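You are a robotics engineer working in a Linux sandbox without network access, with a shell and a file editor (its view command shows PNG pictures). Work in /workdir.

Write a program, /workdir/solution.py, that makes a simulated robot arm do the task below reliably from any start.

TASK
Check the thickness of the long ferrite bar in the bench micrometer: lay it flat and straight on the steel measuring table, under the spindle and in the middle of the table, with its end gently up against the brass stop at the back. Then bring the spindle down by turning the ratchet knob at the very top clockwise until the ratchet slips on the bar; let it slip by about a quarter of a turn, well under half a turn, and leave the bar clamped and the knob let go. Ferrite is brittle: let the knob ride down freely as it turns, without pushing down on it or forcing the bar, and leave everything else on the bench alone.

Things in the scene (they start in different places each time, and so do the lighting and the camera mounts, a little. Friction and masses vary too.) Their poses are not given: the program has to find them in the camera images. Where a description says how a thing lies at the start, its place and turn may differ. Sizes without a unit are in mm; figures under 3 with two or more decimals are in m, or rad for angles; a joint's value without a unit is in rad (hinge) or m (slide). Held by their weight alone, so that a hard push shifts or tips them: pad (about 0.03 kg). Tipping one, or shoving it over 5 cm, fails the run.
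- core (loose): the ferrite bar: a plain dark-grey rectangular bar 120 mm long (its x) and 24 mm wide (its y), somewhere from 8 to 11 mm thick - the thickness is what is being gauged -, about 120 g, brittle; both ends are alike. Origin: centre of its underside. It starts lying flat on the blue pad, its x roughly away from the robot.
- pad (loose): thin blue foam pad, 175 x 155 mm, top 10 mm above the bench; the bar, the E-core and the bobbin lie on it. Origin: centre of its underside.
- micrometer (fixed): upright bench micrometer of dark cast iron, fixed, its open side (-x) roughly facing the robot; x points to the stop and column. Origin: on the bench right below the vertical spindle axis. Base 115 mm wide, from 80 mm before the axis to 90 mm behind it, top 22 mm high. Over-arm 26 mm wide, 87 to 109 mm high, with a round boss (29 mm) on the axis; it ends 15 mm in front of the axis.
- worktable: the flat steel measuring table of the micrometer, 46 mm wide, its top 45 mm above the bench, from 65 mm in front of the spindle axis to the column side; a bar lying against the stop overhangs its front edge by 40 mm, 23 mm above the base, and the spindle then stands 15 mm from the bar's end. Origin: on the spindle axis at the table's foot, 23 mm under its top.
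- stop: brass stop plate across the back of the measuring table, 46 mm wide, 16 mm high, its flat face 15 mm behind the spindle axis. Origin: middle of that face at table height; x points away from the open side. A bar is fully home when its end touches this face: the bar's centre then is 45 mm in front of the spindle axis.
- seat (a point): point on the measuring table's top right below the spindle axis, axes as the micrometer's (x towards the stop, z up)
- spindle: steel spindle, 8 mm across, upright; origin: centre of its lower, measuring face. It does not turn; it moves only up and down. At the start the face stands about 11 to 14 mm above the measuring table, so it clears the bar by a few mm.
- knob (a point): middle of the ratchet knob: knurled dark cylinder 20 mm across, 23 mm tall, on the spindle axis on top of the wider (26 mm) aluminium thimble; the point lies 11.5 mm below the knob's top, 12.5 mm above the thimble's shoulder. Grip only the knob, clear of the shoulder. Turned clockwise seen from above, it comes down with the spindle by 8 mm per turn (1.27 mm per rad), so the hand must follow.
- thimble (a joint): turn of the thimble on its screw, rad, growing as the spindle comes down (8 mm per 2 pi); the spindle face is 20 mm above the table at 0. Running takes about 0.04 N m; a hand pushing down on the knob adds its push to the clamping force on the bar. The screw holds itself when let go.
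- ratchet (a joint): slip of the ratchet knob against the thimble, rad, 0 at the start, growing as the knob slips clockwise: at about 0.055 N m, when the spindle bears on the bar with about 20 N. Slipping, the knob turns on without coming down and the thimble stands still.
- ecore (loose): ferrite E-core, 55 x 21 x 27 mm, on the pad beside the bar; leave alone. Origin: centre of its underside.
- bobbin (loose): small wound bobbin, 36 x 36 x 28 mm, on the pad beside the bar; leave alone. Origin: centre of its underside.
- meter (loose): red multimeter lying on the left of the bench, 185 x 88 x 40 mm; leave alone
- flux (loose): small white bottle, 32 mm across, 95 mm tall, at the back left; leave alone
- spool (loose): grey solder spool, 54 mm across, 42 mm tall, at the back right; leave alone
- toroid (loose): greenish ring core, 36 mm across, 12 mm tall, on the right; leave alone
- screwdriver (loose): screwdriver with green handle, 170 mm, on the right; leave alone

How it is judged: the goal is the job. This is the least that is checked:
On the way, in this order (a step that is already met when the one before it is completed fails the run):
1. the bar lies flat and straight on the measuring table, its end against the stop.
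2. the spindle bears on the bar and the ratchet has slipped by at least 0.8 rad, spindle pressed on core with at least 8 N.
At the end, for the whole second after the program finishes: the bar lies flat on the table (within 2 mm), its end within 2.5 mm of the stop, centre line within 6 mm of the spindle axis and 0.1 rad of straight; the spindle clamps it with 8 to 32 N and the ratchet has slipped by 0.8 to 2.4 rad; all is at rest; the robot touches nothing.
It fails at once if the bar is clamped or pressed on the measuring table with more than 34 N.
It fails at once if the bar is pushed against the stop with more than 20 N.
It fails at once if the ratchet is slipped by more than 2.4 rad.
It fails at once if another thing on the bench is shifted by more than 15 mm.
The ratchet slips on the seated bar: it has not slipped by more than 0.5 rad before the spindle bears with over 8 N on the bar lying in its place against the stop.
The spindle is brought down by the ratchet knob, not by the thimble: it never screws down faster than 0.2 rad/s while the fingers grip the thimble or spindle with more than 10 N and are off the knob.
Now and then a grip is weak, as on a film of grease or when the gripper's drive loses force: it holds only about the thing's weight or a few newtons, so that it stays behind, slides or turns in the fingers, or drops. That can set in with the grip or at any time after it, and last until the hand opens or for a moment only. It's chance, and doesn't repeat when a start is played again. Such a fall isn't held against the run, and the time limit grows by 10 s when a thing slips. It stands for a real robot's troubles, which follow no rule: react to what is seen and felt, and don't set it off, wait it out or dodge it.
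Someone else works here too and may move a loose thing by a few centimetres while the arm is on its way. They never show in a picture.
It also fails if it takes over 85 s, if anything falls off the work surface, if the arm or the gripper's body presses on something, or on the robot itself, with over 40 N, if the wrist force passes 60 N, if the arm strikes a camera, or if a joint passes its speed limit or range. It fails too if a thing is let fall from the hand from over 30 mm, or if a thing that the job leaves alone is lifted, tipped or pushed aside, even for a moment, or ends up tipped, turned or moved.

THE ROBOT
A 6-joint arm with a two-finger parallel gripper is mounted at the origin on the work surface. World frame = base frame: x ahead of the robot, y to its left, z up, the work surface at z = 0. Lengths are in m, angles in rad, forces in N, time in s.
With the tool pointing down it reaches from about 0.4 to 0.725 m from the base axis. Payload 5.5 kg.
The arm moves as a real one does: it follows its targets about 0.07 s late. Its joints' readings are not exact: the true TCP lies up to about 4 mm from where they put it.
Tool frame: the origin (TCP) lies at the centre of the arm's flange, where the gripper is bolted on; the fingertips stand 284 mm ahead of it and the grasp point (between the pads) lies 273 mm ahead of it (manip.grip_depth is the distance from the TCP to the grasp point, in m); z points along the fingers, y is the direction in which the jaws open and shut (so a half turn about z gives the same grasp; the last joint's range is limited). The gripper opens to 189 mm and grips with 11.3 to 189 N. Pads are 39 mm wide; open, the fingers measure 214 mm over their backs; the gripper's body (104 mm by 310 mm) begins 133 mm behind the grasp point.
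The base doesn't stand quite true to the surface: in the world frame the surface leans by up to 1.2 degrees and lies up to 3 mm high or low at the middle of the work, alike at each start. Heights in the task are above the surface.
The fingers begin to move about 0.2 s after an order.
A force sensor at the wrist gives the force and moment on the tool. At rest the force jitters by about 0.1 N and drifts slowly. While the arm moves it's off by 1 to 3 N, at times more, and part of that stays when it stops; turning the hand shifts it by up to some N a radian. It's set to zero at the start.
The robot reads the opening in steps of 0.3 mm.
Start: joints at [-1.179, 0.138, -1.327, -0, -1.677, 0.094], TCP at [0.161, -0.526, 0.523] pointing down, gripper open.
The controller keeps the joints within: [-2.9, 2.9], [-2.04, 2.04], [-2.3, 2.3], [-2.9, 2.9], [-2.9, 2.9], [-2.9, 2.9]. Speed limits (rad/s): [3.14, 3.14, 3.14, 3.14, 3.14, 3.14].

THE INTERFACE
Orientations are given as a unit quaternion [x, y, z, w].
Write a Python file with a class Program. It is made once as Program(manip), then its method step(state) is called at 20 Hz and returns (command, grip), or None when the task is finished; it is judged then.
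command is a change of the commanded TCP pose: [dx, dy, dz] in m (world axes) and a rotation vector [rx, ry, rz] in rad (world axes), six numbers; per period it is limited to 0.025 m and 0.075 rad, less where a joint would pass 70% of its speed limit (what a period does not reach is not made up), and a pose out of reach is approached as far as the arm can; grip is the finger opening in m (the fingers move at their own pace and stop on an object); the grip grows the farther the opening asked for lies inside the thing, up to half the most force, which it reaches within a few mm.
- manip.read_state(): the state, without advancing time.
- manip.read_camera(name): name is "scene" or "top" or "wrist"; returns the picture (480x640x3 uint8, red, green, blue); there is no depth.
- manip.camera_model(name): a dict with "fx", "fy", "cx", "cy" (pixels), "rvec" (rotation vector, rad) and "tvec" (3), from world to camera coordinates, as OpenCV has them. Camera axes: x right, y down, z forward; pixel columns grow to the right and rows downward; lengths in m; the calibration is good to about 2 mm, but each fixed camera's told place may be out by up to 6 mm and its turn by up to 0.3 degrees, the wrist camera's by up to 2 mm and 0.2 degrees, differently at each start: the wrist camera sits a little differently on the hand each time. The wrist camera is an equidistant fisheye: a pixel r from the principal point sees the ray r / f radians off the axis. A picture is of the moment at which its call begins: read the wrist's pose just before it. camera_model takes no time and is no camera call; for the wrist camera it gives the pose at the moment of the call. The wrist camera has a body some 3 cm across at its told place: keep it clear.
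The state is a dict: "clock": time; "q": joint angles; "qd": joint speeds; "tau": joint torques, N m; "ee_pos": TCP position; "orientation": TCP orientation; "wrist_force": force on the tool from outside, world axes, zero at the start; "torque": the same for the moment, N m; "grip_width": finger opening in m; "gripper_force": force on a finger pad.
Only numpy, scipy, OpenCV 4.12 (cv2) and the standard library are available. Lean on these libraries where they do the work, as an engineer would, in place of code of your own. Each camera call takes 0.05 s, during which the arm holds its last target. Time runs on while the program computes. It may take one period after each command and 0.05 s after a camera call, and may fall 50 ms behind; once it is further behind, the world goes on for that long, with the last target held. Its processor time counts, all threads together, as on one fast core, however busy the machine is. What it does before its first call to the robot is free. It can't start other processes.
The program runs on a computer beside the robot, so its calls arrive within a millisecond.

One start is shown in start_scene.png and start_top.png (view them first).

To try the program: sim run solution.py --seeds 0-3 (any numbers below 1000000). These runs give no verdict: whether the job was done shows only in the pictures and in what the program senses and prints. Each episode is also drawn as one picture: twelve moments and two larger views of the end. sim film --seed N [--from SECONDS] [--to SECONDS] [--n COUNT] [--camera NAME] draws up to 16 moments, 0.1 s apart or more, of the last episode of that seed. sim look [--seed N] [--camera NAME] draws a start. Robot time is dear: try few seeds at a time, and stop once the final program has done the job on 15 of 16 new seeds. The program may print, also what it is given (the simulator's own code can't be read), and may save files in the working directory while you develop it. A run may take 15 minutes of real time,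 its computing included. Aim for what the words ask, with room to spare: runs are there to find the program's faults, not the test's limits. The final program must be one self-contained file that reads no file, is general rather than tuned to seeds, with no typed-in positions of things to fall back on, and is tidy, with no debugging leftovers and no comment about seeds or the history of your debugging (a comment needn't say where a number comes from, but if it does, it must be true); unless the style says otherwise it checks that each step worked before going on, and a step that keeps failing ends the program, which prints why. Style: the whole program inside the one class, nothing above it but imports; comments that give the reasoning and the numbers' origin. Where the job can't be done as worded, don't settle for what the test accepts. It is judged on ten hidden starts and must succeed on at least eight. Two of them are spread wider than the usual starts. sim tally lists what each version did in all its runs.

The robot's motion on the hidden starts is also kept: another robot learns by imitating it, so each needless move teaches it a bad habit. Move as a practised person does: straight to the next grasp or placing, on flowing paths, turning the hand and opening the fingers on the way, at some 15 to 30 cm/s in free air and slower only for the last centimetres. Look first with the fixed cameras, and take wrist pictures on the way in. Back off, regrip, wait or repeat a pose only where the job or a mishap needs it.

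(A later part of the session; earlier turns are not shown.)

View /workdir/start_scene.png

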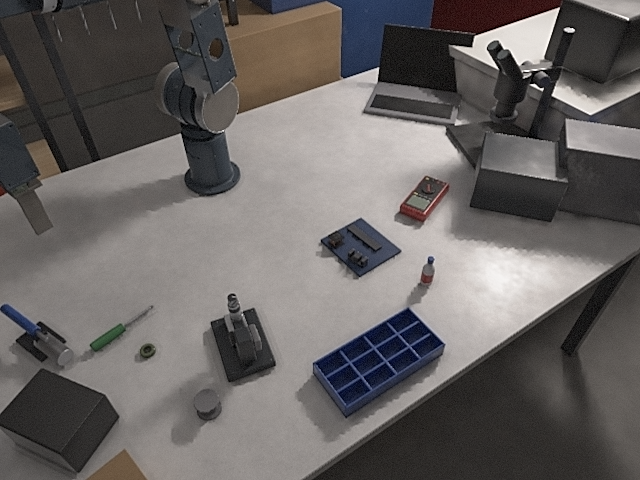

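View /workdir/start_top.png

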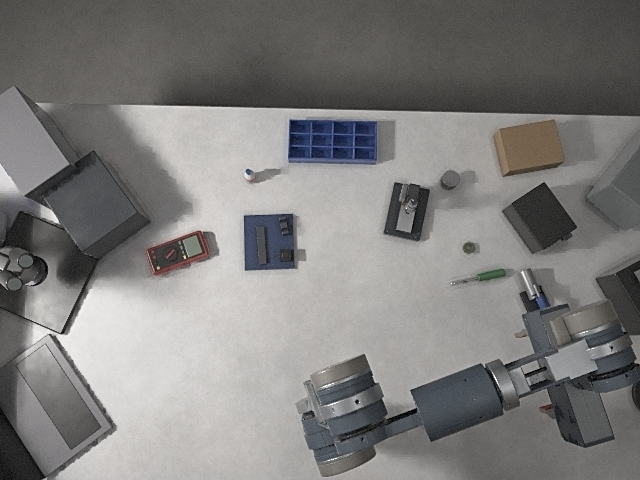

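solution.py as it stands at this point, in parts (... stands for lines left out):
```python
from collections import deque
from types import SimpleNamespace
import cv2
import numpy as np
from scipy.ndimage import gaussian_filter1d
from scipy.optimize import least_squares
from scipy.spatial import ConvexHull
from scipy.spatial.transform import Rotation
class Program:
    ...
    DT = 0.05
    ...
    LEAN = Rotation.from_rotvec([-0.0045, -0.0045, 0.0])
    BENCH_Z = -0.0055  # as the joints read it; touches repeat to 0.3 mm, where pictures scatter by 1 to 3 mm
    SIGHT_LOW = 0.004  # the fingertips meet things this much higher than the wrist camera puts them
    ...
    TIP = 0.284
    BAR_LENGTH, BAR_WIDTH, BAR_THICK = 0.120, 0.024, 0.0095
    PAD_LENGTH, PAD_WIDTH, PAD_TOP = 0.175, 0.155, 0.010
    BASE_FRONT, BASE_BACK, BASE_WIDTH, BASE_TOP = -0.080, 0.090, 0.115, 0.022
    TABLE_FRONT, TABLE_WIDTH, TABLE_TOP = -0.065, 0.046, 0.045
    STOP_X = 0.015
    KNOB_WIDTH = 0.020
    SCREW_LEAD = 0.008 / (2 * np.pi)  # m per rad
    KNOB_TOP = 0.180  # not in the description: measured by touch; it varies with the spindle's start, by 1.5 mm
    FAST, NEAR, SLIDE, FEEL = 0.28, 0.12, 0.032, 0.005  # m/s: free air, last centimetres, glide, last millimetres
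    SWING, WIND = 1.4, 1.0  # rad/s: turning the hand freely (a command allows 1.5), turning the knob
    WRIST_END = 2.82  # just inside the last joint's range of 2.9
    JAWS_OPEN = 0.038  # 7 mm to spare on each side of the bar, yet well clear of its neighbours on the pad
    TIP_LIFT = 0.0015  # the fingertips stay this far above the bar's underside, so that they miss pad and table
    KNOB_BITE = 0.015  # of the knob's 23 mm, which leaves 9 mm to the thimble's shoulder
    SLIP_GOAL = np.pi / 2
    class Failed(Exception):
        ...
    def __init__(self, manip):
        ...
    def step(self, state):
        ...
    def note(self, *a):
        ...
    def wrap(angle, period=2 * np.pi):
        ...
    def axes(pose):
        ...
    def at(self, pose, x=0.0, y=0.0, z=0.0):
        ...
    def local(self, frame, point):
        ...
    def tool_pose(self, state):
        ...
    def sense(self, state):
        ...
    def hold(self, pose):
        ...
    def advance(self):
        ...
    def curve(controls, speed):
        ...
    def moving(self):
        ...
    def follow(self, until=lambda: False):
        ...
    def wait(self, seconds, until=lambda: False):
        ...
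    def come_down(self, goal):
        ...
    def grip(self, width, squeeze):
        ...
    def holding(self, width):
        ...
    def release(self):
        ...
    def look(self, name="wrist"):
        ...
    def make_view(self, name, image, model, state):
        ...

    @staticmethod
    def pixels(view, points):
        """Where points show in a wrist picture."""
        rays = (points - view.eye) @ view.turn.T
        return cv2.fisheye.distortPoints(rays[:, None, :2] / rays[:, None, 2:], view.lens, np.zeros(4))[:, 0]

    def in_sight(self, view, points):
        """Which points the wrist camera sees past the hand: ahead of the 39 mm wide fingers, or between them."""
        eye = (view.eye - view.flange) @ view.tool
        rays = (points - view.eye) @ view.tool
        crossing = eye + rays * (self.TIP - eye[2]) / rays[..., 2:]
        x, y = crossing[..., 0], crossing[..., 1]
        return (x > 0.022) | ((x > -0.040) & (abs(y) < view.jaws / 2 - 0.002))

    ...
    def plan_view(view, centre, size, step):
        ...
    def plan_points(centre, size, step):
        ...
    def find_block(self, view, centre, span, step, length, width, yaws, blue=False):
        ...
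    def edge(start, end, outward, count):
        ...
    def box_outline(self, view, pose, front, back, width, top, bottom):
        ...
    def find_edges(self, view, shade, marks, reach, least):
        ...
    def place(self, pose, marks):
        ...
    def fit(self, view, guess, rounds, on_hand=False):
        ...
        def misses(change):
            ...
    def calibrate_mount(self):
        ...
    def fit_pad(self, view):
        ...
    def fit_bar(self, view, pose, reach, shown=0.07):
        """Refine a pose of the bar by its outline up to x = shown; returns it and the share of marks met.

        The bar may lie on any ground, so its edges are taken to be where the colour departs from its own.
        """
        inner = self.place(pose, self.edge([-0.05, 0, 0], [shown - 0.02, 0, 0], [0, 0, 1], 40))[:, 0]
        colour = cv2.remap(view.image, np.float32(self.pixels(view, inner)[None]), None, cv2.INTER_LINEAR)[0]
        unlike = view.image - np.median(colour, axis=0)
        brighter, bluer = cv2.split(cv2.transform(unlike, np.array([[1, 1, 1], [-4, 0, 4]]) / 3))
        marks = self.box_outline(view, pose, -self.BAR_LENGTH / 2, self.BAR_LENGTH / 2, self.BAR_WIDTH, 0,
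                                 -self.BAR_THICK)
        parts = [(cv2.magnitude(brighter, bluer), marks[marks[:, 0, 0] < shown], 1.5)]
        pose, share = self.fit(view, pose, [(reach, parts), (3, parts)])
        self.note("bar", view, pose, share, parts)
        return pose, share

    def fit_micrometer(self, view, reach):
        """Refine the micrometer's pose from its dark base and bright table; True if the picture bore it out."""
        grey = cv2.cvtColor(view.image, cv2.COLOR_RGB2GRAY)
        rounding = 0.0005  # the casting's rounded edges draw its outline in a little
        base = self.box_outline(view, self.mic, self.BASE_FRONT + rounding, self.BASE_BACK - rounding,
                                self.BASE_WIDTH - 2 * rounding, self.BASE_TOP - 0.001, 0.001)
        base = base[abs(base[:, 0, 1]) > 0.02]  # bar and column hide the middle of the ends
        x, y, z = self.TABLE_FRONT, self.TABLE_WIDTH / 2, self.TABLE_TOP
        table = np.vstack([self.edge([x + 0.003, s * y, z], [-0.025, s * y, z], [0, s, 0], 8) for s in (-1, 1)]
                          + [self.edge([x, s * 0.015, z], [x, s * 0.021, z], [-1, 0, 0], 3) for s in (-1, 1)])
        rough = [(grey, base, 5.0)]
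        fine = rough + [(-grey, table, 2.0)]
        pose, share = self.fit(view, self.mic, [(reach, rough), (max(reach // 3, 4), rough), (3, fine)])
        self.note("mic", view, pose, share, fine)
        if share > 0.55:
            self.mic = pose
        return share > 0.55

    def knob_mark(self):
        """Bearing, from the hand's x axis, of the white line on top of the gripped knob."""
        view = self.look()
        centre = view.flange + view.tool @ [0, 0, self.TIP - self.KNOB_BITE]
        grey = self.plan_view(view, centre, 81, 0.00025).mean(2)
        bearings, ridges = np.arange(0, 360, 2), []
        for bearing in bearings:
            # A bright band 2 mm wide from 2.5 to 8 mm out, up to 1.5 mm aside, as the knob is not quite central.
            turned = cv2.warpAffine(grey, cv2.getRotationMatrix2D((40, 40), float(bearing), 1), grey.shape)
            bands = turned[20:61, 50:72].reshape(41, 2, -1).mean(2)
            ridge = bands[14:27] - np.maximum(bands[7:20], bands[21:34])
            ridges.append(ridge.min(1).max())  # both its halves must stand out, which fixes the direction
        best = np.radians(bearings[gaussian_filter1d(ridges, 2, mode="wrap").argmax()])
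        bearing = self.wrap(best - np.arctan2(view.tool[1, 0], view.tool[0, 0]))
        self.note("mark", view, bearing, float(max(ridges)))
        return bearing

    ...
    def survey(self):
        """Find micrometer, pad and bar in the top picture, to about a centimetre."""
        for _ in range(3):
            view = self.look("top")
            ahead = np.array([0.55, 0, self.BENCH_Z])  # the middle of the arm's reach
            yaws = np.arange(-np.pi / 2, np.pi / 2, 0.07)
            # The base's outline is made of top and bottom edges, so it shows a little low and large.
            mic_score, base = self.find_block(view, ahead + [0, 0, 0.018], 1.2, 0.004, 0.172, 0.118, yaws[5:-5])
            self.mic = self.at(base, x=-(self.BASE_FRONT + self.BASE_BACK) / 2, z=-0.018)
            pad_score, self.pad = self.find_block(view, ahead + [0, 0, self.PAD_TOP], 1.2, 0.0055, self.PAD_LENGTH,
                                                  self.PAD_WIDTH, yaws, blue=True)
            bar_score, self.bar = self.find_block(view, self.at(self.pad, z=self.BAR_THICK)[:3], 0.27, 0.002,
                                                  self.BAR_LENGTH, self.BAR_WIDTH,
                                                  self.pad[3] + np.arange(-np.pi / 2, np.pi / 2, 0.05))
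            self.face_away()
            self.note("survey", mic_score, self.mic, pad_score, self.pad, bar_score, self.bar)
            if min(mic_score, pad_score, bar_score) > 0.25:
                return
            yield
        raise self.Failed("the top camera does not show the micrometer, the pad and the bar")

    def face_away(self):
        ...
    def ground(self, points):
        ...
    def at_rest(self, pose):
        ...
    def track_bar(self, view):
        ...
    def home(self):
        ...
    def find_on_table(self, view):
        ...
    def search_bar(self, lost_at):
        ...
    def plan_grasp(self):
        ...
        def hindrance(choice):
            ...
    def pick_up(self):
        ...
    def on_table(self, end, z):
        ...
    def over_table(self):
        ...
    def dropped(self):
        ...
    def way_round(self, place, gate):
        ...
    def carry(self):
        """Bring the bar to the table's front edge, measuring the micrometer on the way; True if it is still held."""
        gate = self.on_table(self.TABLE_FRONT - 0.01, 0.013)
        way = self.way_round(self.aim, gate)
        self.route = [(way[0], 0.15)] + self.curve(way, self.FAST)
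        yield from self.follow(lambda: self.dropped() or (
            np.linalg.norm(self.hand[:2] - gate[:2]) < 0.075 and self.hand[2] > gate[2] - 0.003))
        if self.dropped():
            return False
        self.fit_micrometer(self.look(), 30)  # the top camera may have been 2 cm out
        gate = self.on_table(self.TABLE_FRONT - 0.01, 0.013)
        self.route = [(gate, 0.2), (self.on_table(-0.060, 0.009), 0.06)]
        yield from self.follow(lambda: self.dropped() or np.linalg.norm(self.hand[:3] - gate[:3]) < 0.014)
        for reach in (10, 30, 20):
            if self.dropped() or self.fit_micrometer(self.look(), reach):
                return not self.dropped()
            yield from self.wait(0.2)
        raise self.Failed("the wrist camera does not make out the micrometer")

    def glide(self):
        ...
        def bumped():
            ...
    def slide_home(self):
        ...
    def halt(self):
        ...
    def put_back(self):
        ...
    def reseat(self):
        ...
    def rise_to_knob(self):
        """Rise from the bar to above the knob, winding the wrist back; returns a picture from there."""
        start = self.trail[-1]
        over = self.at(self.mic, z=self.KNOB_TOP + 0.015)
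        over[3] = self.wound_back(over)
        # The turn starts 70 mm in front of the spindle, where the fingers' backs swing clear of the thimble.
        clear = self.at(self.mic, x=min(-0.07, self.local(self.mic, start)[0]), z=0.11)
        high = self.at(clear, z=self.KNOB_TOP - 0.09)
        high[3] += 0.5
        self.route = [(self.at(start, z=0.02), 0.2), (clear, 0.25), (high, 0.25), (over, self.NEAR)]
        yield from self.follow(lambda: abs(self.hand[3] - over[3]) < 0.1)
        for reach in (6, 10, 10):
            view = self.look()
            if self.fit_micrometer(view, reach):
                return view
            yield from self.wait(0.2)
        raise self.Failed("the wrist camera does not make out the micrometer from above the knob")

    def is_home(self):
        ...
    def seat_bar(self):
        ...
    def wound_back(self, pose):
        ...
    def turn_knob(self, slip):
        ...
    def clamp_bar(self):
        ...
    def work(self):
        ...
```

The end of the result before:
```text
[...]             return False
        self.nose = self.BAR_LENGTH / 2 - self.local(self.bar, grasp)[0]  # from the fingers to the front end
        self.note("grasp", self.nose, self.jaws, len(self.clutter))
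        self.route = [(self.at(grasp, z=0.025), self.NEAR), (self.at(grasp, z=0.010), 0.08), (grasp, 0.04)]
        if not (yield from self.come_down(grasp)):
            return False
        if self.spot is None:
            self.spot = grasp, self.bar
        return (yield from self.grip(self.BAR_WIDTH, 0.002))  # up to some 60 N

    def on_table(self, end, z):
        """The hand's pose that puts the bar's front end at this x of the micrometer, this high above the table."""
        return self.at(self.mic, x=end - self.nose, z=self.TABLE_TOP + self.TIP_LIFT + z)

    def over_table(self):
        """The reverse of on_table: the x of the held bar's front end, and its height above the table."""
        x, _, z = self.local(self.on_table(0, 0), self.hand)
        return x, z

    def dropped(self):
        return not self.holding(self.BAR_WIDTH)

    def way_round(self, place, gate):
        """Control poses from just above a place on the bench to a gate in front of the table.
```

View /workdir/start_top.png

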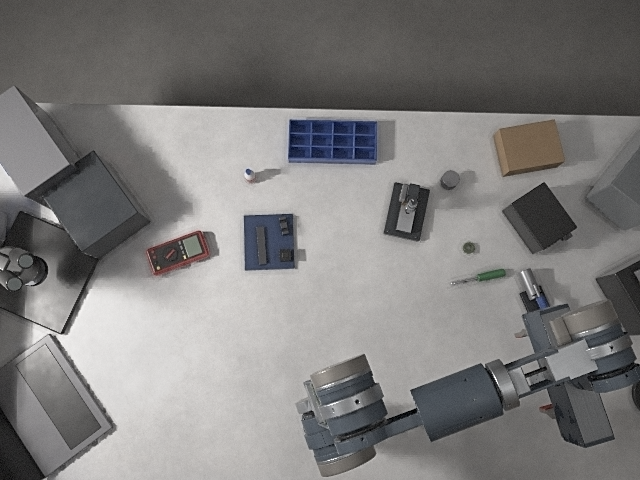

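```bash
cd /workdir && cat > t7.py <<'E'
import pickle,glob,time,sys,numpy as np
from solution import Program
np.set_printoptions(precision=2,suppress=True,linewidth=200)
rng=np.random.default_rng(0)
for f in sorted(glob.glob('old/r1[56]*')):
    D=pickle.load(open(f,'rb')); N=D['notes']; P=D['pics']
    M=[a for _,g,a in N if g=='mic']
    if len(M)<3: continue
    p=Program(None); p.sense(P[0][3]); S={}; p.note=lambda t,*a:S.__setitem__(t,a)
    p.look=lambda:p.make_view(*P[0][:4]); p.calibrate_mount()
    true=M[1][1].copy(); true[2]=p.BENCH_Z; v=[p.make_view(*P[m[0]][:4]) for m in M[:3]]
    E=[];T=0
    for k in range(12):
        a=k*np.pi/6; p.mic=true+[.025*np.cos(a),.025*np.sin(a),0,rng.uniform(-.09,.09),0]
        t=time.time()
        sc,base=p.find_block(v[0],p.at(p.mic,x=.005,z=.018)[:3],0.27,0.004,0.172,0.116,p.mic[3]+np.linspace(-.15,.15,7))
        p.mic=p.at(base,x=-.005,z=-.018); e0=np.hypot(*(p.mic-true)[:2])*1e3
        p.fit_micrometer(v[0],12); T=max(T,time.time()-t); e1=np.hypot(*(p.mic-true)[:2])*1e3; s1=S['mic'][2]
        p.fit_micrometer(v[1],10); E.append((e1,s1,np.hypot(*(p.mic-true)[:2])*1e3,S['mic'][2],sc,e0))
    E=np.array(E)
    print(f,'block',E[:,4].min().round(2),E[:,5].max().round(1),'err',E[:,0].max().round(1),E[:,2].max().round(1),'share',E[:,1].min().round(2),E[:,3].min().round(2),round(T,3))
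E
python3 t7.py
```

```text
old/r15517_10707.pkl block 0.34 5.4 err 0.7 0.1 share 0.76 0.91 0.019
old/r15517_10709.pkl block 0.55 2.6 err 0.6 0.0 share 0.88 0.91 0.014
old/r15526_10711.pkl block 0.47 4.3 err 2.3 0.2 share 0.6 0.92 0.014
old/r15653_14733.pkl block 0.39 6.6 err 0.4 0.1 share 0.85 0.87 0.014
old/r15654_14740.pkl block 0.34 3.9 err 1.2 0.1 share 0.72 0.94 0.014
old/r15655_14736.pkl block 0.41 4.0 err 0.8 0.1 share 0.81 0.92 0.013
old/r15657_14738.pkl block 0.38 5.0 err 0.6 0.1 share 0.86 0.91 0.011
old/r15682_17226.pkl block 0.43 5.2 err 0.9 0.1 share 0.82 0.91 0.014
old/r15692_17276.pkl block 0.4 25.7 err 25.7 25.7 share 0.36 0.28 0.012
old/r15964_23111.pkl block 0.36 4.5 err 0.5 0.1 share 0.78 0.93 0.012
old/r15969_23115.pkl block 0.19 30.2 err 30.2 30.2 share 0.15 0.14 0.012
old/r15973_23114.pkl block 0.52 2.7 err 2.7 0.2 share 0.72 0.99 0.012
old/r15988_23113.pkl block 0.4 5.0 err 1.0 0.2 share 0.81 0.94 0.013
old/r15995_25934.pkl block 0.36 26.0 err 26.0 26.0 share 0.23 0.14 0.013
old/r15999_25420.pkl block 0.33 4.5 err 1.4 0.1 share 0.85 0.96 0.013
old/r16121_31909.pkl block 0.07 72.3 err 72.3 71.6 share 0.43 0.57 0.014
old/r16128_31917.pkl block 0.08 3.9 err 0.7 0.1 share 0.94 1.0 0.012
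old/r16140_31912.pkl block 0.42 4.5 err 0.7 0.0 share 0.85 0.98 0.012
old/r16153_2538.pkl block 0.15 9.7 err 9.1 8.5 share 0.76 0.81 0.013
old/r16157_3053.pkl block 0.39 3.9 err 1.1 0.1 share 0.76 1.0 0.013
old/r16166_31914.pkl block 0.4 23.2 err 23.2 23.2 share 0.28 0.18 0.011
```

```bash
cd /workdir && cat > t8.py <<'E'
import pickle,glob,time,sys,numpy as np,cv2
from solution import Program
rows=[]
for f in ['15692','15969','15995','16121','16153','16166','15517_10709','16128']:
    f=glob.glob(f'old/r{f}*')[0]
    D=pickle.load(open(f,'rb')); N=D['notes']; P=D['pics']
    M=[a for _,g,a in N if g=='mic']
    p=Program(None); p.sense(P[0][3]); p.look=lambda:p.make_view(*P[0][:4]); p.calibrate_mount()
    true=M[1][1].copy(); true[2]=p.BENCH_Z; v=p.make_view(*P[M[0][0]][:4])
    c=p.at(true,z=.018)[:3]
    pl=p.plan_view(v,c,301,.001).clip(0,255).astype(np.uint8)
    s=p.in_sight(v,p.plan_points(c,301,.001)); pl[~s,0]=200
    q=np.array([p.at(true,x,y)[:2] for x,y in((-.08,-.0575),(.09,-.0575),(.09,.0575),(-.08,.0575))]); q=(q-c[:2])/.001+150
    cv2.polylines(pl,[q.round().astype(np.int32)],True,(0,255,0),1)
    rows.append(pl[:,:,::-1])
cv2.imwrite('v.png',np.vstack([np.hstack(rows[:4]),np.hstack(rows[4:])]))
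E
python3 t8.py
```

View /workdir/v.png

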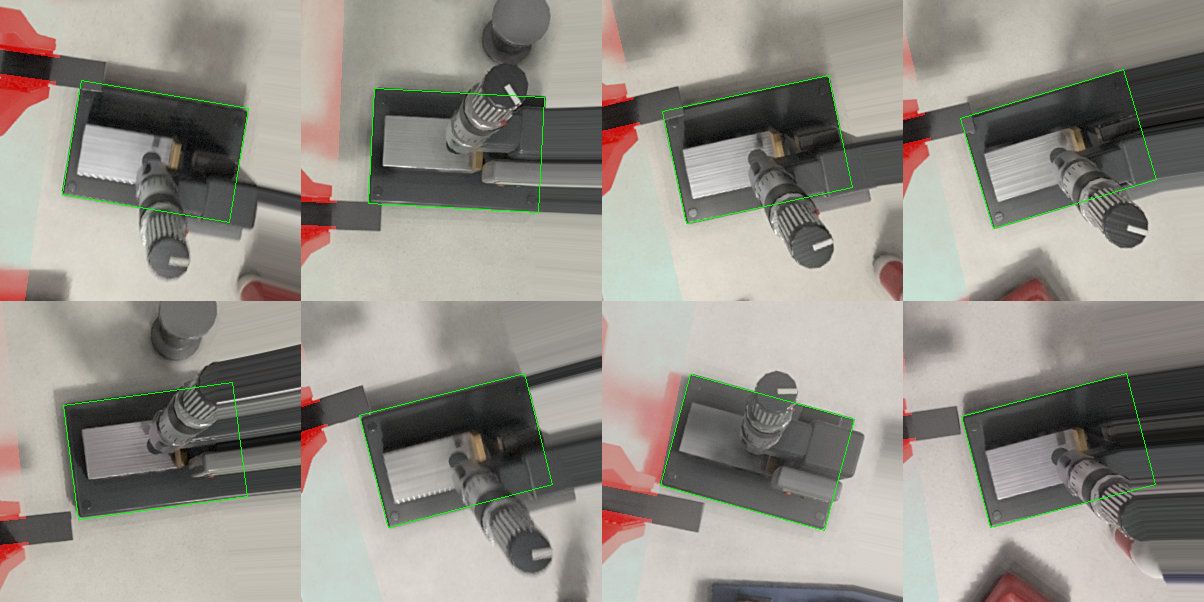

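```bash
cd /workdir && cp solution.py solution_c1.py && cat > e1.py <<'E'
exec(open('ed.py').read())
between('    def fit_micrometer','    def knob_mark','''    def fit_micrometer(self, view, doubt):
        """Refine the micrometer's pose, which may be out by doubt; True if the picture bore it out.

        The model is its dark base and bright table. Shadows and the held bar have edges that lead a fit from
        far off astray, so it is started from a grid of places 14 mm apart, and the one that meets most wins.
        """
        grey = cv2.cvtColor(view.image, cv2.COLOR_RGB2GRAY)
        rounding = 0.0005  # the casting's rounded edges draw its outline in a little
        base = self.box_outline(view, self.mic, self.BASE_FRONT + rounding, self.BASE_BACK - rounding,
                                self.BASE_WIDTH - 2 * rounding, self.BASE_TOP - 0.001, 0.001)
        base = base[abs(base[:, 0, 1]) > 0.02]  # bar and column hide the middle of the ends
        x, y, z = self.TABLE_FRONT, self.TABLE_WIDTH / 2, self.TABLE_TOP
        table = np.vstack([self.edge([x + 0.003, s * y, z], [-0.025, s * y, z], [0, s, 0], 8) for s in (-1, 1)]
                          + [self.edge([x, s * 0.015, z], [x, s * 0.021, z], [-1, 0, 0], 3) for s in (-1, 1)])
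        rough = [(grey, base, 5.0)]
        fine = rough + [(-grey, table, 2.0)]
        shifts = (-0.014, 0, 0.014) if doubt else (0,)
        fits = [self.fit(view, self.at(self.mic, dx, dy), [(12, rough), (4, rough), (3, fine)])
                for dx in shifts for dy in shifts]
        pose, share = max(fits, key=lambda fit: fit[1])
        self.note("mic", view, pose, share, fine)
        if share > 0.55:
            self.mic = pose
        return share > 0.55

''')
save()
E
python3 e1.py; cat > t7.py <<'E'
import pickle,glob,time,sys,numpy as np
from solution import Program
np.set_printoptions(precision=2,suppress=True,linewidth=200)
rng=np.random.default_rng(0)
for f in sorted(glob.glob('old/r1[56]*')):
    D=pickle.load(open(f,'rb')); N=D['notes']; P=D['pics']
    M=[a for _,g,a in N if g=='mic']
    if len(M)<3: continue
    p=Program(None); p.sense(P[0][3]); S={}; p.note=lambda t,*a:S.__setitem__(t,a)
    p.look=lambda:p.make_view(*P[0][:4]); p.calibrate_mount()
    true=M[1][1].copy(); true[2]=p.BENCH_Z; v=[p.make_view(*P[m[0]][:4]) for m in M[:3]]
    E=[];T=0
    for k in range(12):
        a=k*np.pi/6; r=.024*(1 if k%2 else .8); p.mic=true+[r*np.cos(a),r*np.sin(a),0,rng.uniform(-.08,.08),0]
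        t=time.time()
        p.fit_micrometer(v[0],True); T=max(T,time.time()-t); e1=np.hypot(*(p.mic-true)[:2])*1e3; s1=S['mic'][2]
        p.fit_micrometer(v[1],False); E.append((e1,s1,np.hypot(*(p.mic-true)[:2])*1e3,S['mic'][2]))
    E=np.array(E); p.fit_micrometer(v[2],False); s3=S['mic'][2]; d=p.local(M[2][1],p.mic)*1e3
    print(f,'err',E[:,0].max().round(1),E[:,2].max().round(1),'n',(E[:,2]>1).sum(),'share',E[:,1].min().round(2),E[:,3].min().round(2),round(s3,2),d[:2],round(T,3))
E
python3 t7.py
```

```text
old/r15517_10707.pkl err 24.0 24.0 n 1 share 0.37 0.21 0.91 [-0.07 -0.03] 0.076
old/r15517_10709.pkl err 0.6 0.0 n 0 share 0.88 0.91 1.0 [0.03 0.02] 0.064
old/r15526_10711.pkl err 2.3 0.2 n 0 share 0.62 0.92 0.95 [0.02 0.29] 0.078
old/r15653_14733.pkl err 13.6 10.4 n 1 share 0.65 0.76 1.0 [ 0.05 -0.13] 0.074
old/r15654_14740.pkl err 24.0 24.0 n 1 share 0.36 0.33 0.95 [-0.15  0.12] 0.077
old/r15655_14736.pkl err 0.8 0.1 n 0 share 0.81 0.91 0.91 [-0.24 -0.04] 0.078
old/r15657_14738.pkl err 0.6 0.1 n 0 share 0.82 0.91 0.97 [-0.02 -0.08] 0.078
old/r15682_17226.pkl err 0.9 0.1 n 0 share 0.81 0.92 0.97 [-0.05  0.  ] 0.072
old/r15692_17276.pkl err 13.7 15.0 n 1 share 0.65 0.84 0.98 [0.1 0.1] 0.08
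old/r15964_23111.pkl err 24.0 24.0 n 1 share 0.26 0.0 1.0 [ 0.03 -0.07] 0.075
old/r15969_23115.pkl err 24.0 24.0 n 1 share 0.4 0.0 1.0 [-0.04 -0.03] 0.072
old/r15973_23114.pkl err 2.7 0.2 n 0 share 0.74 0.99 0.98 [ 0.01 -0.01] 0.078
old/r15988_23113.pkl err 1.0 0.2 n 0 share 0.81 0.94 0.97 [-0.03  0.03] 0.075
old/r15995_25934.pkl err 1.4 0.1 n 0 share 0.77 0.99 0.95 [-0.08  0.01] 0.08
old/r15999_25420.pkl err 1.4 0.1 n 0 share 0.81 0.96 0.97 [-0.04 -0.22] 0.079
old/r16121_31909.pkl err 0.9 0.1 n 0 share 0.83 1.0 0.95 [-0.04 -0.05] 0.08
old/r16128_31917.pkl err 0.7 0.1 n 0 share 0.95 1.0 0.95 [-0.13  0.  ] 0.08
old/r16140_31912.pkl err 0.7 0.0 n 0 share 0.82 0.98 0.83 [-0.03 -0.01] 0.071
old/r16153_2538.pkl err 9.1 8.4 n 1 share 0.78 0.81 0.95 [-0.02 -0.05] 0.08
old/r16157_3053.pkl err 24.0 24.0 n 1 share 0.29 0.0 0.95 [-0.12  0.02] 0.083
old/r16166_31914.pkl err 17.0 14.8 n 1 share 0.61 0.81 0.53 [15.28 -3.74] 0.093
```

```bash
cd /workdir && cp solution_c1.py solution.py && cat > e1.py <<'E'
exec(open('ed.py').read())
between('    def fit_micrometer','    def knob_mark','''    def scan(self, view, guess, parts):
        """Try a model at every 3 mm up to 27 mm from the guess, at five yaws; returns the pose that matches best.

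        Shadows and the held bar have edges too, which would lead a fit from that far off astray.
        """
        steps = np.arange(-9, 10) * 0.003
        shifts = np.stack(np.meshgrid(steps, steps, 0), -1).reshape(-1, 1, 3)
        best = -np.inf, None
        for yaw in np.linspace(-0.08, 0.08, 5):
            pose, score = guess + [0, 0, 0, yaw, 0], 0
            for shade, marks, least in parts:
                points, _, outward = self.place(pose, marks).transpose(1, 0, 2)
                inside, outside = (self.sample(view, shade, points + shifts + side * 0.002 * outward) for side in (-1, 1))
                score = score + np.clip((outside - inside) / (8 * least), -1, 1).sum(1)
            if score.max() > best[0]:
                best = score.max(), pose + np.r_[shifts[score.argmax(), 0], 0, 0]
        return best[1]

    def fit_micrometer(self, view, rough_guess=False):
        """Refine the micrometer's pose from its dark base and bright table; True if the picture bore it out."""
        grey = cv2.cvtColor(view.image, cv2.COLOR_RGB2GRAY)
        rounding = 0.0005  # the casting's rounded edges draw its outline in a little
        base = self.box_outline(view, self.mic, self.BASE_FRONT + rounding, self.BASE_BACK - rounding,
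                                self.BASE_WIDTH - 2 * rounding, self.BASE_TOP - 0.001, 0.001)
        base = base[abs(base[:, 0, 1]) > 0.02]  # bar and column hide the middle of the ends
        x, y, z = self.TABLE_FRONT, self.TABLE_WIDTH / 2, self.TABLE_TOP
        table = np.vstack([self.edge([x + 0.003, s * y, z], [-0.025, s * y, z], [0, s, 0], 8) for s in (-1, 1)]
                          + [self.edge([x, s * 0.015, z], [x, s * 0.021, z], [-1, 0, 0], 3) for s in (-1, 1)])
        rough = [(grey, base, 5.0)]
        fine = rough + [(-grey, table, 2.0)]
        guess = self.scan(view, self.mic, fine) if rough_guess else self.mic
        pose, share = self.fit(view, guess, [(10, rough), (4, rough), (3, fine)])
        self.note("mic", view, pose, share, fine)
        if share > 0.55:
            self.mic = pose
        return share > 0.55

''')
rep('''    def in_sight(self''','''    def sample(self, view, shade, points):
        """What a wrist picture shows at each of a grid of points."""
        spots = self.pixels(view, points.reshape(-1, 3)).reshape(*points.shape[:2], 2)
        return cv2.remap(shade, np.float32(spots), None, cv2.INTER_LINEAR, borderMode=cv2.BORDER_REPLICATE)

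    def in_sight(self''')
rep('''        colour = cv2.remap(view.image, np.float32(self.pixels(view, inner)[None]), None, cv2.INTER_LINEAR)[0]
        unlike = view.image - np.median(colour, axis=0)
''','''        unlike = view.image - np.median(self.sample(view, view.image, inner[None])[0], axis=0)
''')
save()
E
python3 e1.py; python3 t7.py
```

```text
old/r15517_10707.pkl err 0.7 0.1 n 0 share 0.76 0.91 0.91 [-0.05 -0.04] 0.027
old/r15517_10709.pkl err 0.6 0.0 n 0 share 0.88 0.91 1.0 [0.04 0.01] 0.029
old/r15526_10711.pkl err 2.3 0.2 n 0 share 0.6 0.92 0.95 [0.01 0.27] 0.026
old/r15653_14733.pkl err 0.4 0.1 n 0 share 0.85 0.87 1.0 [ 0.03 -0.13] 0.025
old/r15654_14740.pkl err 1.2 0.1 n 0 share 0.72 0.94 0.95 [-0.09  0.09] 0.025
old/r15655_14736.pkl err 0.8 0.1 n 0 share 0.81 0.92 0.93 [-0.32 -0.06] 0.023
old/r15657_14738.pkl err 0.6 0.1 n 0 share 0.82 0.91 0.97 [-0.05 -0.03] 0.024
old/r15682_17226.pkl err 0.9 0.1 n 0 share 0.81 0.92 0.97 [-0.05  0.01] 0.026
old/r15692_17276.pkl err 2.0 0.1 n 0 share 0.76 0.95 0.98 [0.1 0.1] 0.025
old/r15964_23111.pkl err 0.5 0.1 n 0 share 0.6 0.93 1.0 [ 0.02 -0.08] 0.025
old/r15969_23115.pkl err 0.6 0.1 n 0 share 0.88 0.96 1.0 [-0.04 -0.02] 0.024
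old/r15973_23114.pkl err 2.7 0.2 n 0 share 0.72 0.99 0.98 [-0.01  0.  ] 0.027
old/r15988_23113.pkl err 1.0 0.2 n 0 share 0.81 0.94 0.97 [-0.07  0.03] 0.03
old/r15995_25934.pkl err 1.4 0.1 n 0 share 0.77 0.99 0.95 [-0.06 -0.02] 0.025
old/r15999_25420.pkl err 1.3 0.1 n 0 share 0.77 0.96 0.97 [-0.04 -0.21] 0.026
old/r16121_31909.pkl err 0.9 0.1 n 0 share 0.83 1.0 0.95 [ 0.   -0.06] 0.027
old/r16128_31917.pkl err 0.7 0.1 n 0 share 0.94 1.0 0.95 [-0.04 -0.02] 0.024
old/r16140_31912.pkl err 0.7 0.0 n 0 share 0.83 0.98 0.83 [-0.03 -0.02] 0.027
old/r16153_2538.pkl err 0.8 0.1 n 0 share 0.92 1.0 0.95 [-0.01 -0.07] 0.026
old/r16157_3053.pkl err 1.1 0.1 n 0 share 0.76 1.0 0.95 [-0.07  0.03] 0.027
old/r16166_31914.pkl err 2.9 0.2 n 0 share 0.61 1.0 0.64 [ 0.35 -1.46] 0.03
```

```bash
cd /workdir && cat > e2.py <<'E'
exec(open('ed.py').read())
rep('''        self.fit_micrometer(self.look(), 30)  # the top camera may have been 2 cm out
''','''        self.fit_micrometer(self.look(), in_doubt=True)  # the top camera may have been 2 cm out
''')
rep('''        for reach in (10, 30, 20):
            if self.dropped() or self.fit_micrometer(self.look(), reach):
''','''        for _ in range(3):
            if self.dropped() or self.fit_micrometer(self.look(), in_doubt=True):
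''')
rep('''        for reach in (6, 10, 10):
            view = self.look()
            if self.fit_micrometer(view, reach):
''','''        for _ in range(3):
            view = self.look()
            if self.fit_micrometer(view):
''')
s=s.replace('rough_guess','in_doubt')
rep('''                inside, outside = (self.sample(view, shade, points + shifts + side * 0.002 * outward) for side in (-1, 1))
                score = score + np.clip((outside - inside) / (8 * least), -1, 1).sum(1)
''','''                inner, outer = (self.sample(view, shade, points + shifts + 0.002 * s * outward) for s in (-1, 1))
                score = score + np.clip((outer - inner) / (8 * least), -1, 1).sum(1)  # any clear step counts alike
''')
save()
E
python3 e2.py; sed -i 's/fit_micrometer(v\[1\],False)/fit_micrometer(v[1],True)/' t7.py; python3 t7.py; tail -50 tail_both.py
```

```text
old/r15517_10707.pkl err 0.7 0.1 n 0 share 0.76 0.91 0.91 [-0.05 -0.04] 0.036
old/r15517_10709.pkl err 0.6 0.0 n 0 share 0.88 0.91 1.0 [0.04 0.01] 0.031
old/r15526_10711.pkl err 2.3 0.2 n 0 share 0.6 0.92 0.95 [0.03 0.29] 0.025
old/r15653_14733.pkl err 0.4 0.1 n 0 share 0.85 0.87 1.0 [ 0.03 -0.13] 0.03
old/r15654_14740.pkl err 1.2 0.1 n 0 share 0.72 0.94 0.95 [-0.09  0.09] 0.03
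old/r15655_14736.pkl err 0.8 0.1 n 0 share 0.81 0.92 0.93 [-0.32 -0.06] 0.029
old/r15657_14738.pkl err 0.6 0.1 n 0 share 0.82 0.91 0.97 [-0.04 -0.03] 0.032
old/r15682_17226.pkl err 0.9 0.1 n 0 share 0.81 0.92 0.97 [-0.05  0.01] 0.032
old/r15692_17276.pkl err 2.0 0.2 n 0 share 0.76 0.95 0.98 [0.06 0.11] 0.032
old/r15964_23111.pkl err 0.5 0.1 n 0 share 0.6 0.93 1.0 [ 0.02 -0.08] 0.028
old/r15969_23115.pkl err 0.6 0.1 n 0 share 0.88 0.96 1.0 [-0.04 -0.02] 0.027
old/r15973_23114.pkl err 2.7 0.1 n 0 share 0.72 0.99 0.98 [0.01 0.  ] 0.03
old/r15988_23113.pkl err 1.0 0.2 n 0 share 0.81 0.94 0.97 [-0.07  0.03] 0.029
old/r15995_25934.pkl err 1.4 17.4 n 10 share 0.77 0.8 0.74 [13.13 -0.18] 0.027
old/r15999_25420.pkl err 1.3 0.1 n 0 share 0.77 0.96 0.97 [-0.04 -0.21] 0.029
old/r16121_31909.pkl err 0.9 0.1 n 0 share 0.83 1.0 0.95 [ 0.   -0.06] 0.031
old/r16128_31917.pkl err 0.7 0.1 n 0 share 0.94 1.0 0.95 [-0.04 -0.02] 0.031
old/r16140_31912.pkl err 0.7 0.0 n 0 share 0.83 0.98 0.83 [-0.03 -0.02] 0.034
old/r16153_2538.pkl err 0.8 0.1 n 0 share 0.92 1.0 0.95 [-0.01 -0.07] 0.032
old/r16157_3053.pkl err 1.1 0.1 n 0 share 0.76 1.0 0.95 [-0.07  0.03] 0.034
old/r16166_31914.pkl err 2.9 0.2 n 0 share 0.61 1.0 0.64 [ 0.37 -1.46] 0.031


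_C = Program
class Program(_C):
    def work(s):
        yield from super().work()
        up=s.at(s.mic,x=-.083,y=.015,z=.2)
        s.route=[(up,.15),(s.at(up,z=-.11),.2)]
        yield from s.follow()
        s.note('closeup',s.look(),s.mic)


_Q = Program
class Program(_Q):
    """test only: the kind of fault is chosen by the order in which starts are run"""
    def __init__(s,m):
        super().__init__(m); s.kind=None; s.until_t=-1; s.fired=False; s.phase=None; s.off=0
    def carry(s):
        s.phase='carry'; s.t_c=s.state['clock']; return (yield from super().carry())
    def turn_knob(s,slip):
        s.phase='knob'; s.t_c=s.state['clock']; r=yield from super().turn_knob(slip); s.phase=None; return r
    def on_table(s,end,z):
        p=super().on_table(end,z)
        if s.kind=='askew' and not s.fired: p=s.at(p,x=-.008,y=.005); p[3]+=.1
        return p
    def rise_to_knob(s):
        if s.kind=='askew': s.fired=True
        return (yield from super().rise_to_knob())
    def step(s,st):
        r=super().step(st)
        if s.kind is None and hasattr(s,'mic'):
            s.kind=min(KINDS,key=lambda k:np.hypot(*(s.mic[:2]-KINDS[k]))); print('INJ',s.kind)
        if r is None: return r
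        t=st['clock']
        if not s.fired and s.phase:
            dt=t-s.t_c; L=s.local(s.mic,s.hand)
            go={'stay':dt>0,'mid':dt>.9,'edge':L[0]>-.11 and abs(L[1])<.01 and L[2]<.056,'knob1':s.phase=='knob' and dt>1.4,'knob2':s.phase=='knob' and dt>3.6}.get(s.kind,False)
            if go: s.fired=True; s.until_t=t+(.7 if 'knob' in s.kind else .15); print('INJ fire',t)
        if t<s.until_t: return r[0],(.0215 if 'knob' in s.kind else .03)
        return r
KINDS={'stay':(.5476,.2444),'mid':(.6086,-.0883),'edge':(.6416,.1423),'askew':(.6247,.2412),'knob1':(.6367,-.2058),'knob2':(.4808,.2)}
```

```bash
cd /workdir && cat > t8.py <<'E'
import pickle,glob,time,sys,numpy as np,cv2
from solution import Program
rows=[]
f=glob.glob(f'old/r15995*')[0]
D=pickle.load(open(f,'rb')); N=D['notes']; P=D['pics']
M=[a for _,g,a in N if g=='mic']
p=Program(None); p.sense(P[0][3]); p.look=lambda:p.make_view(*P[0][:4]); p.calibrate_mount()
S={}; p.note=lambda t,*a:S.__setitem__(t,a)
true=M[1][1].copy(); true[2]=p.BENCH_Z
for k,dbt in((0,True),(1,True),(1,False)):
    v=p.make_view(*P[M[k][0]][:4]); p.mic=true+[.0007,.0005,0,0,0]; p.fit_micrometer(v,dbt); _,pose,sh,parts=S['mic']; print(p.local(true,pose),sh)
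    im=v.image.astype(np.uint8)[:,:,::-1].copy()
    for _,m,_ in parts:
        pts=p.place(pose,m)[:,0]
        for q,ok in zip(p.pixels(v,pts),p.in_sight(v,pts)): cv2.circle(im,tuple(q.round().astype(int)),2,(0,255,0) if ok else (0,0,255),-1)
    rows.append(im)
cv2.imwrite('v.png',np.hstack(rows))
E
python3 t8.py
```

View /workdir/v.png

```text
[-9.71198630e-05  1.42148627e-03  0.00000000e+00] 0.7692307692307693
[3.94627335e-05 1.54150969e-05 0.00000000e+00] 0.9855072463768116
[3.94627335e-05 1.54150969e-05 0.00000000e+00] 0.9855072463768116
```

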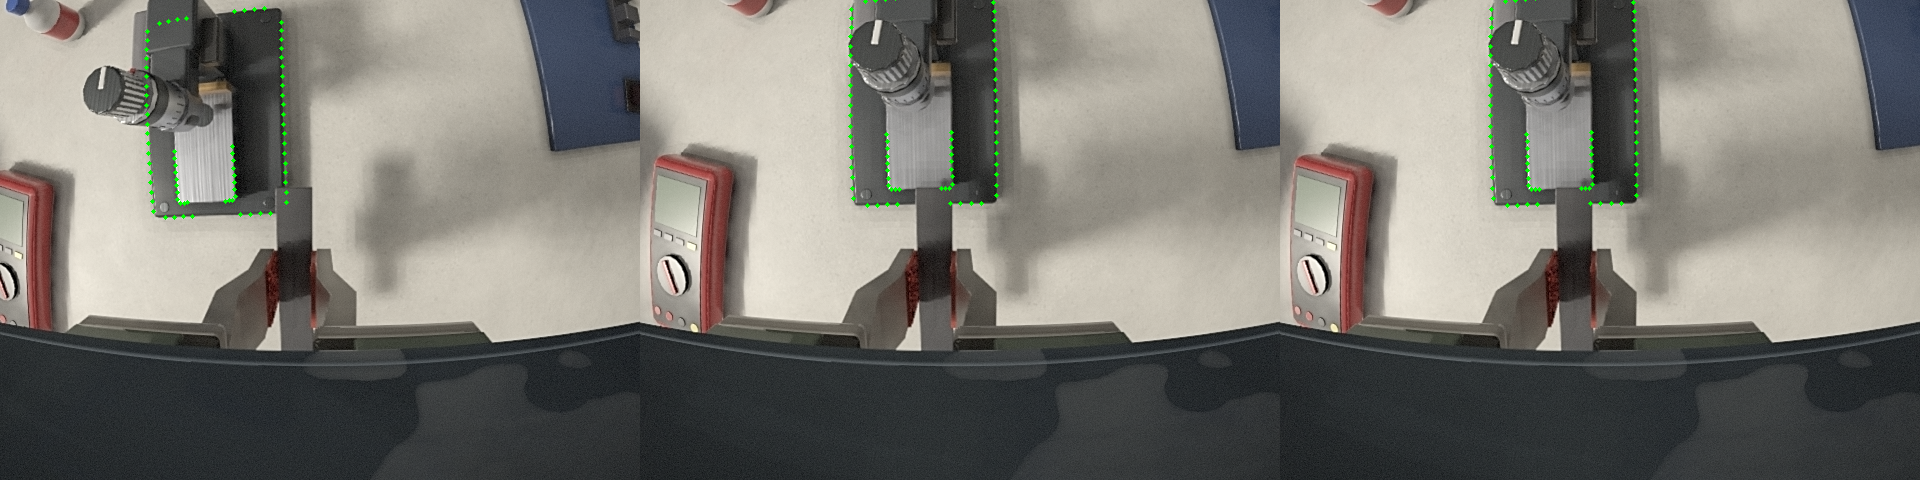

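```bash
cd /workdir && cat > e3.py <<'E'
exec(open('ed.py').read())
rep('''                score = score + np.clip((outer - inner) / (8 * least), -1, 1).sum(1)  # any clear step counts alike
''','''                weight = 1 + 2 * abs(marks[:, 2, 0])  # the few marks on the ends alone fix it lengthwise
                score = score + np.clip((outer - inner) / (8 * least), -1, 1) @ weight  # clear steps count alike
''')
rep('''        self.fit_micrometer(self.look(), in_doubt=True)  # the top''','''        seen = self.fit_micrometer(self.look(), in_doubt=True)  # the top''')
rep('''            if self.dropped() or self.fit_micrometer(self.look(), in_doubt=True):
                return not self.dropped()
''','''            if self.dropped() or self.fit_micrometer(self.look(), in_doubt=not seen):
                return not self.dropped()
            seen = False
''')
save()
E
python3 e3.py;  python3 t7.py | awk '{print $1,$3,$4,$6,$8,$9,$10}'
```

```text
old/r15517_10707.pkl 0.7 0.1 0 0.76 0.91 0.91
old/r15517_10709.pkl 0.6 0.0 0 0.88 0.91 1.0
old/r15526_10711.pkl 2.3 0.2 0 0.6 0.92 0.95
old/r15653_14733.pkl 0.4 0.1 0 0.85 0.87 1.0
old/r15654_14740.pkl 1.2 0.1 0 0.72 0.94 0.95
old/r15655_14736.pkl 0.8 0.1 0 0.81 0.92 0.93
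old/r15657_14738.pkl 0.6 0.1 0 0.82 0.91 0.97
old/r15682_17226.pkl 0.9 0.1 0 0.81 0.92 0.97
old/r15692_17276.pkl 2.0 0.2 0 0.76 0.95 0.98
old/r15964_23111.pkl 0.5 0.1 0 0.62 0.93 1.0
old/r15969_23115.pkl 0.6 0.1 0 0.88 0.96 1.0
old/r15973_23114.pkl 2.7 0.1 0 0.72 0.99 0.98
old/r15988_23113.pkl 1.0 0.2 0 0.81 0.94 0.97
old/r15995_25934.pkl 1.4 0.1 0 0.77 0.99 0.95
old/r15999_25420.pkl 1.3 0.1 0 0.77 0.96 0.97
old/r16121_31909.pkl 0.9 0.1 0 0.83 1.0 0.95
old/r16128_31917.pkl 0.7 0.1 0 0.94 1.0 0.95
old/r16140_31912.pkl 0.7 0.0 0 0.83 0.98 0.83
old/r16153_2538.pkl 0.8 0.1 0 0.92 1.0 0.95
old/r16157_3053.pkl 1.1 0.1 0 0.76 1.0 0.95
old/r16166_31914.pkl 2.9 0.2 0 0.61 1.0 0.64
```

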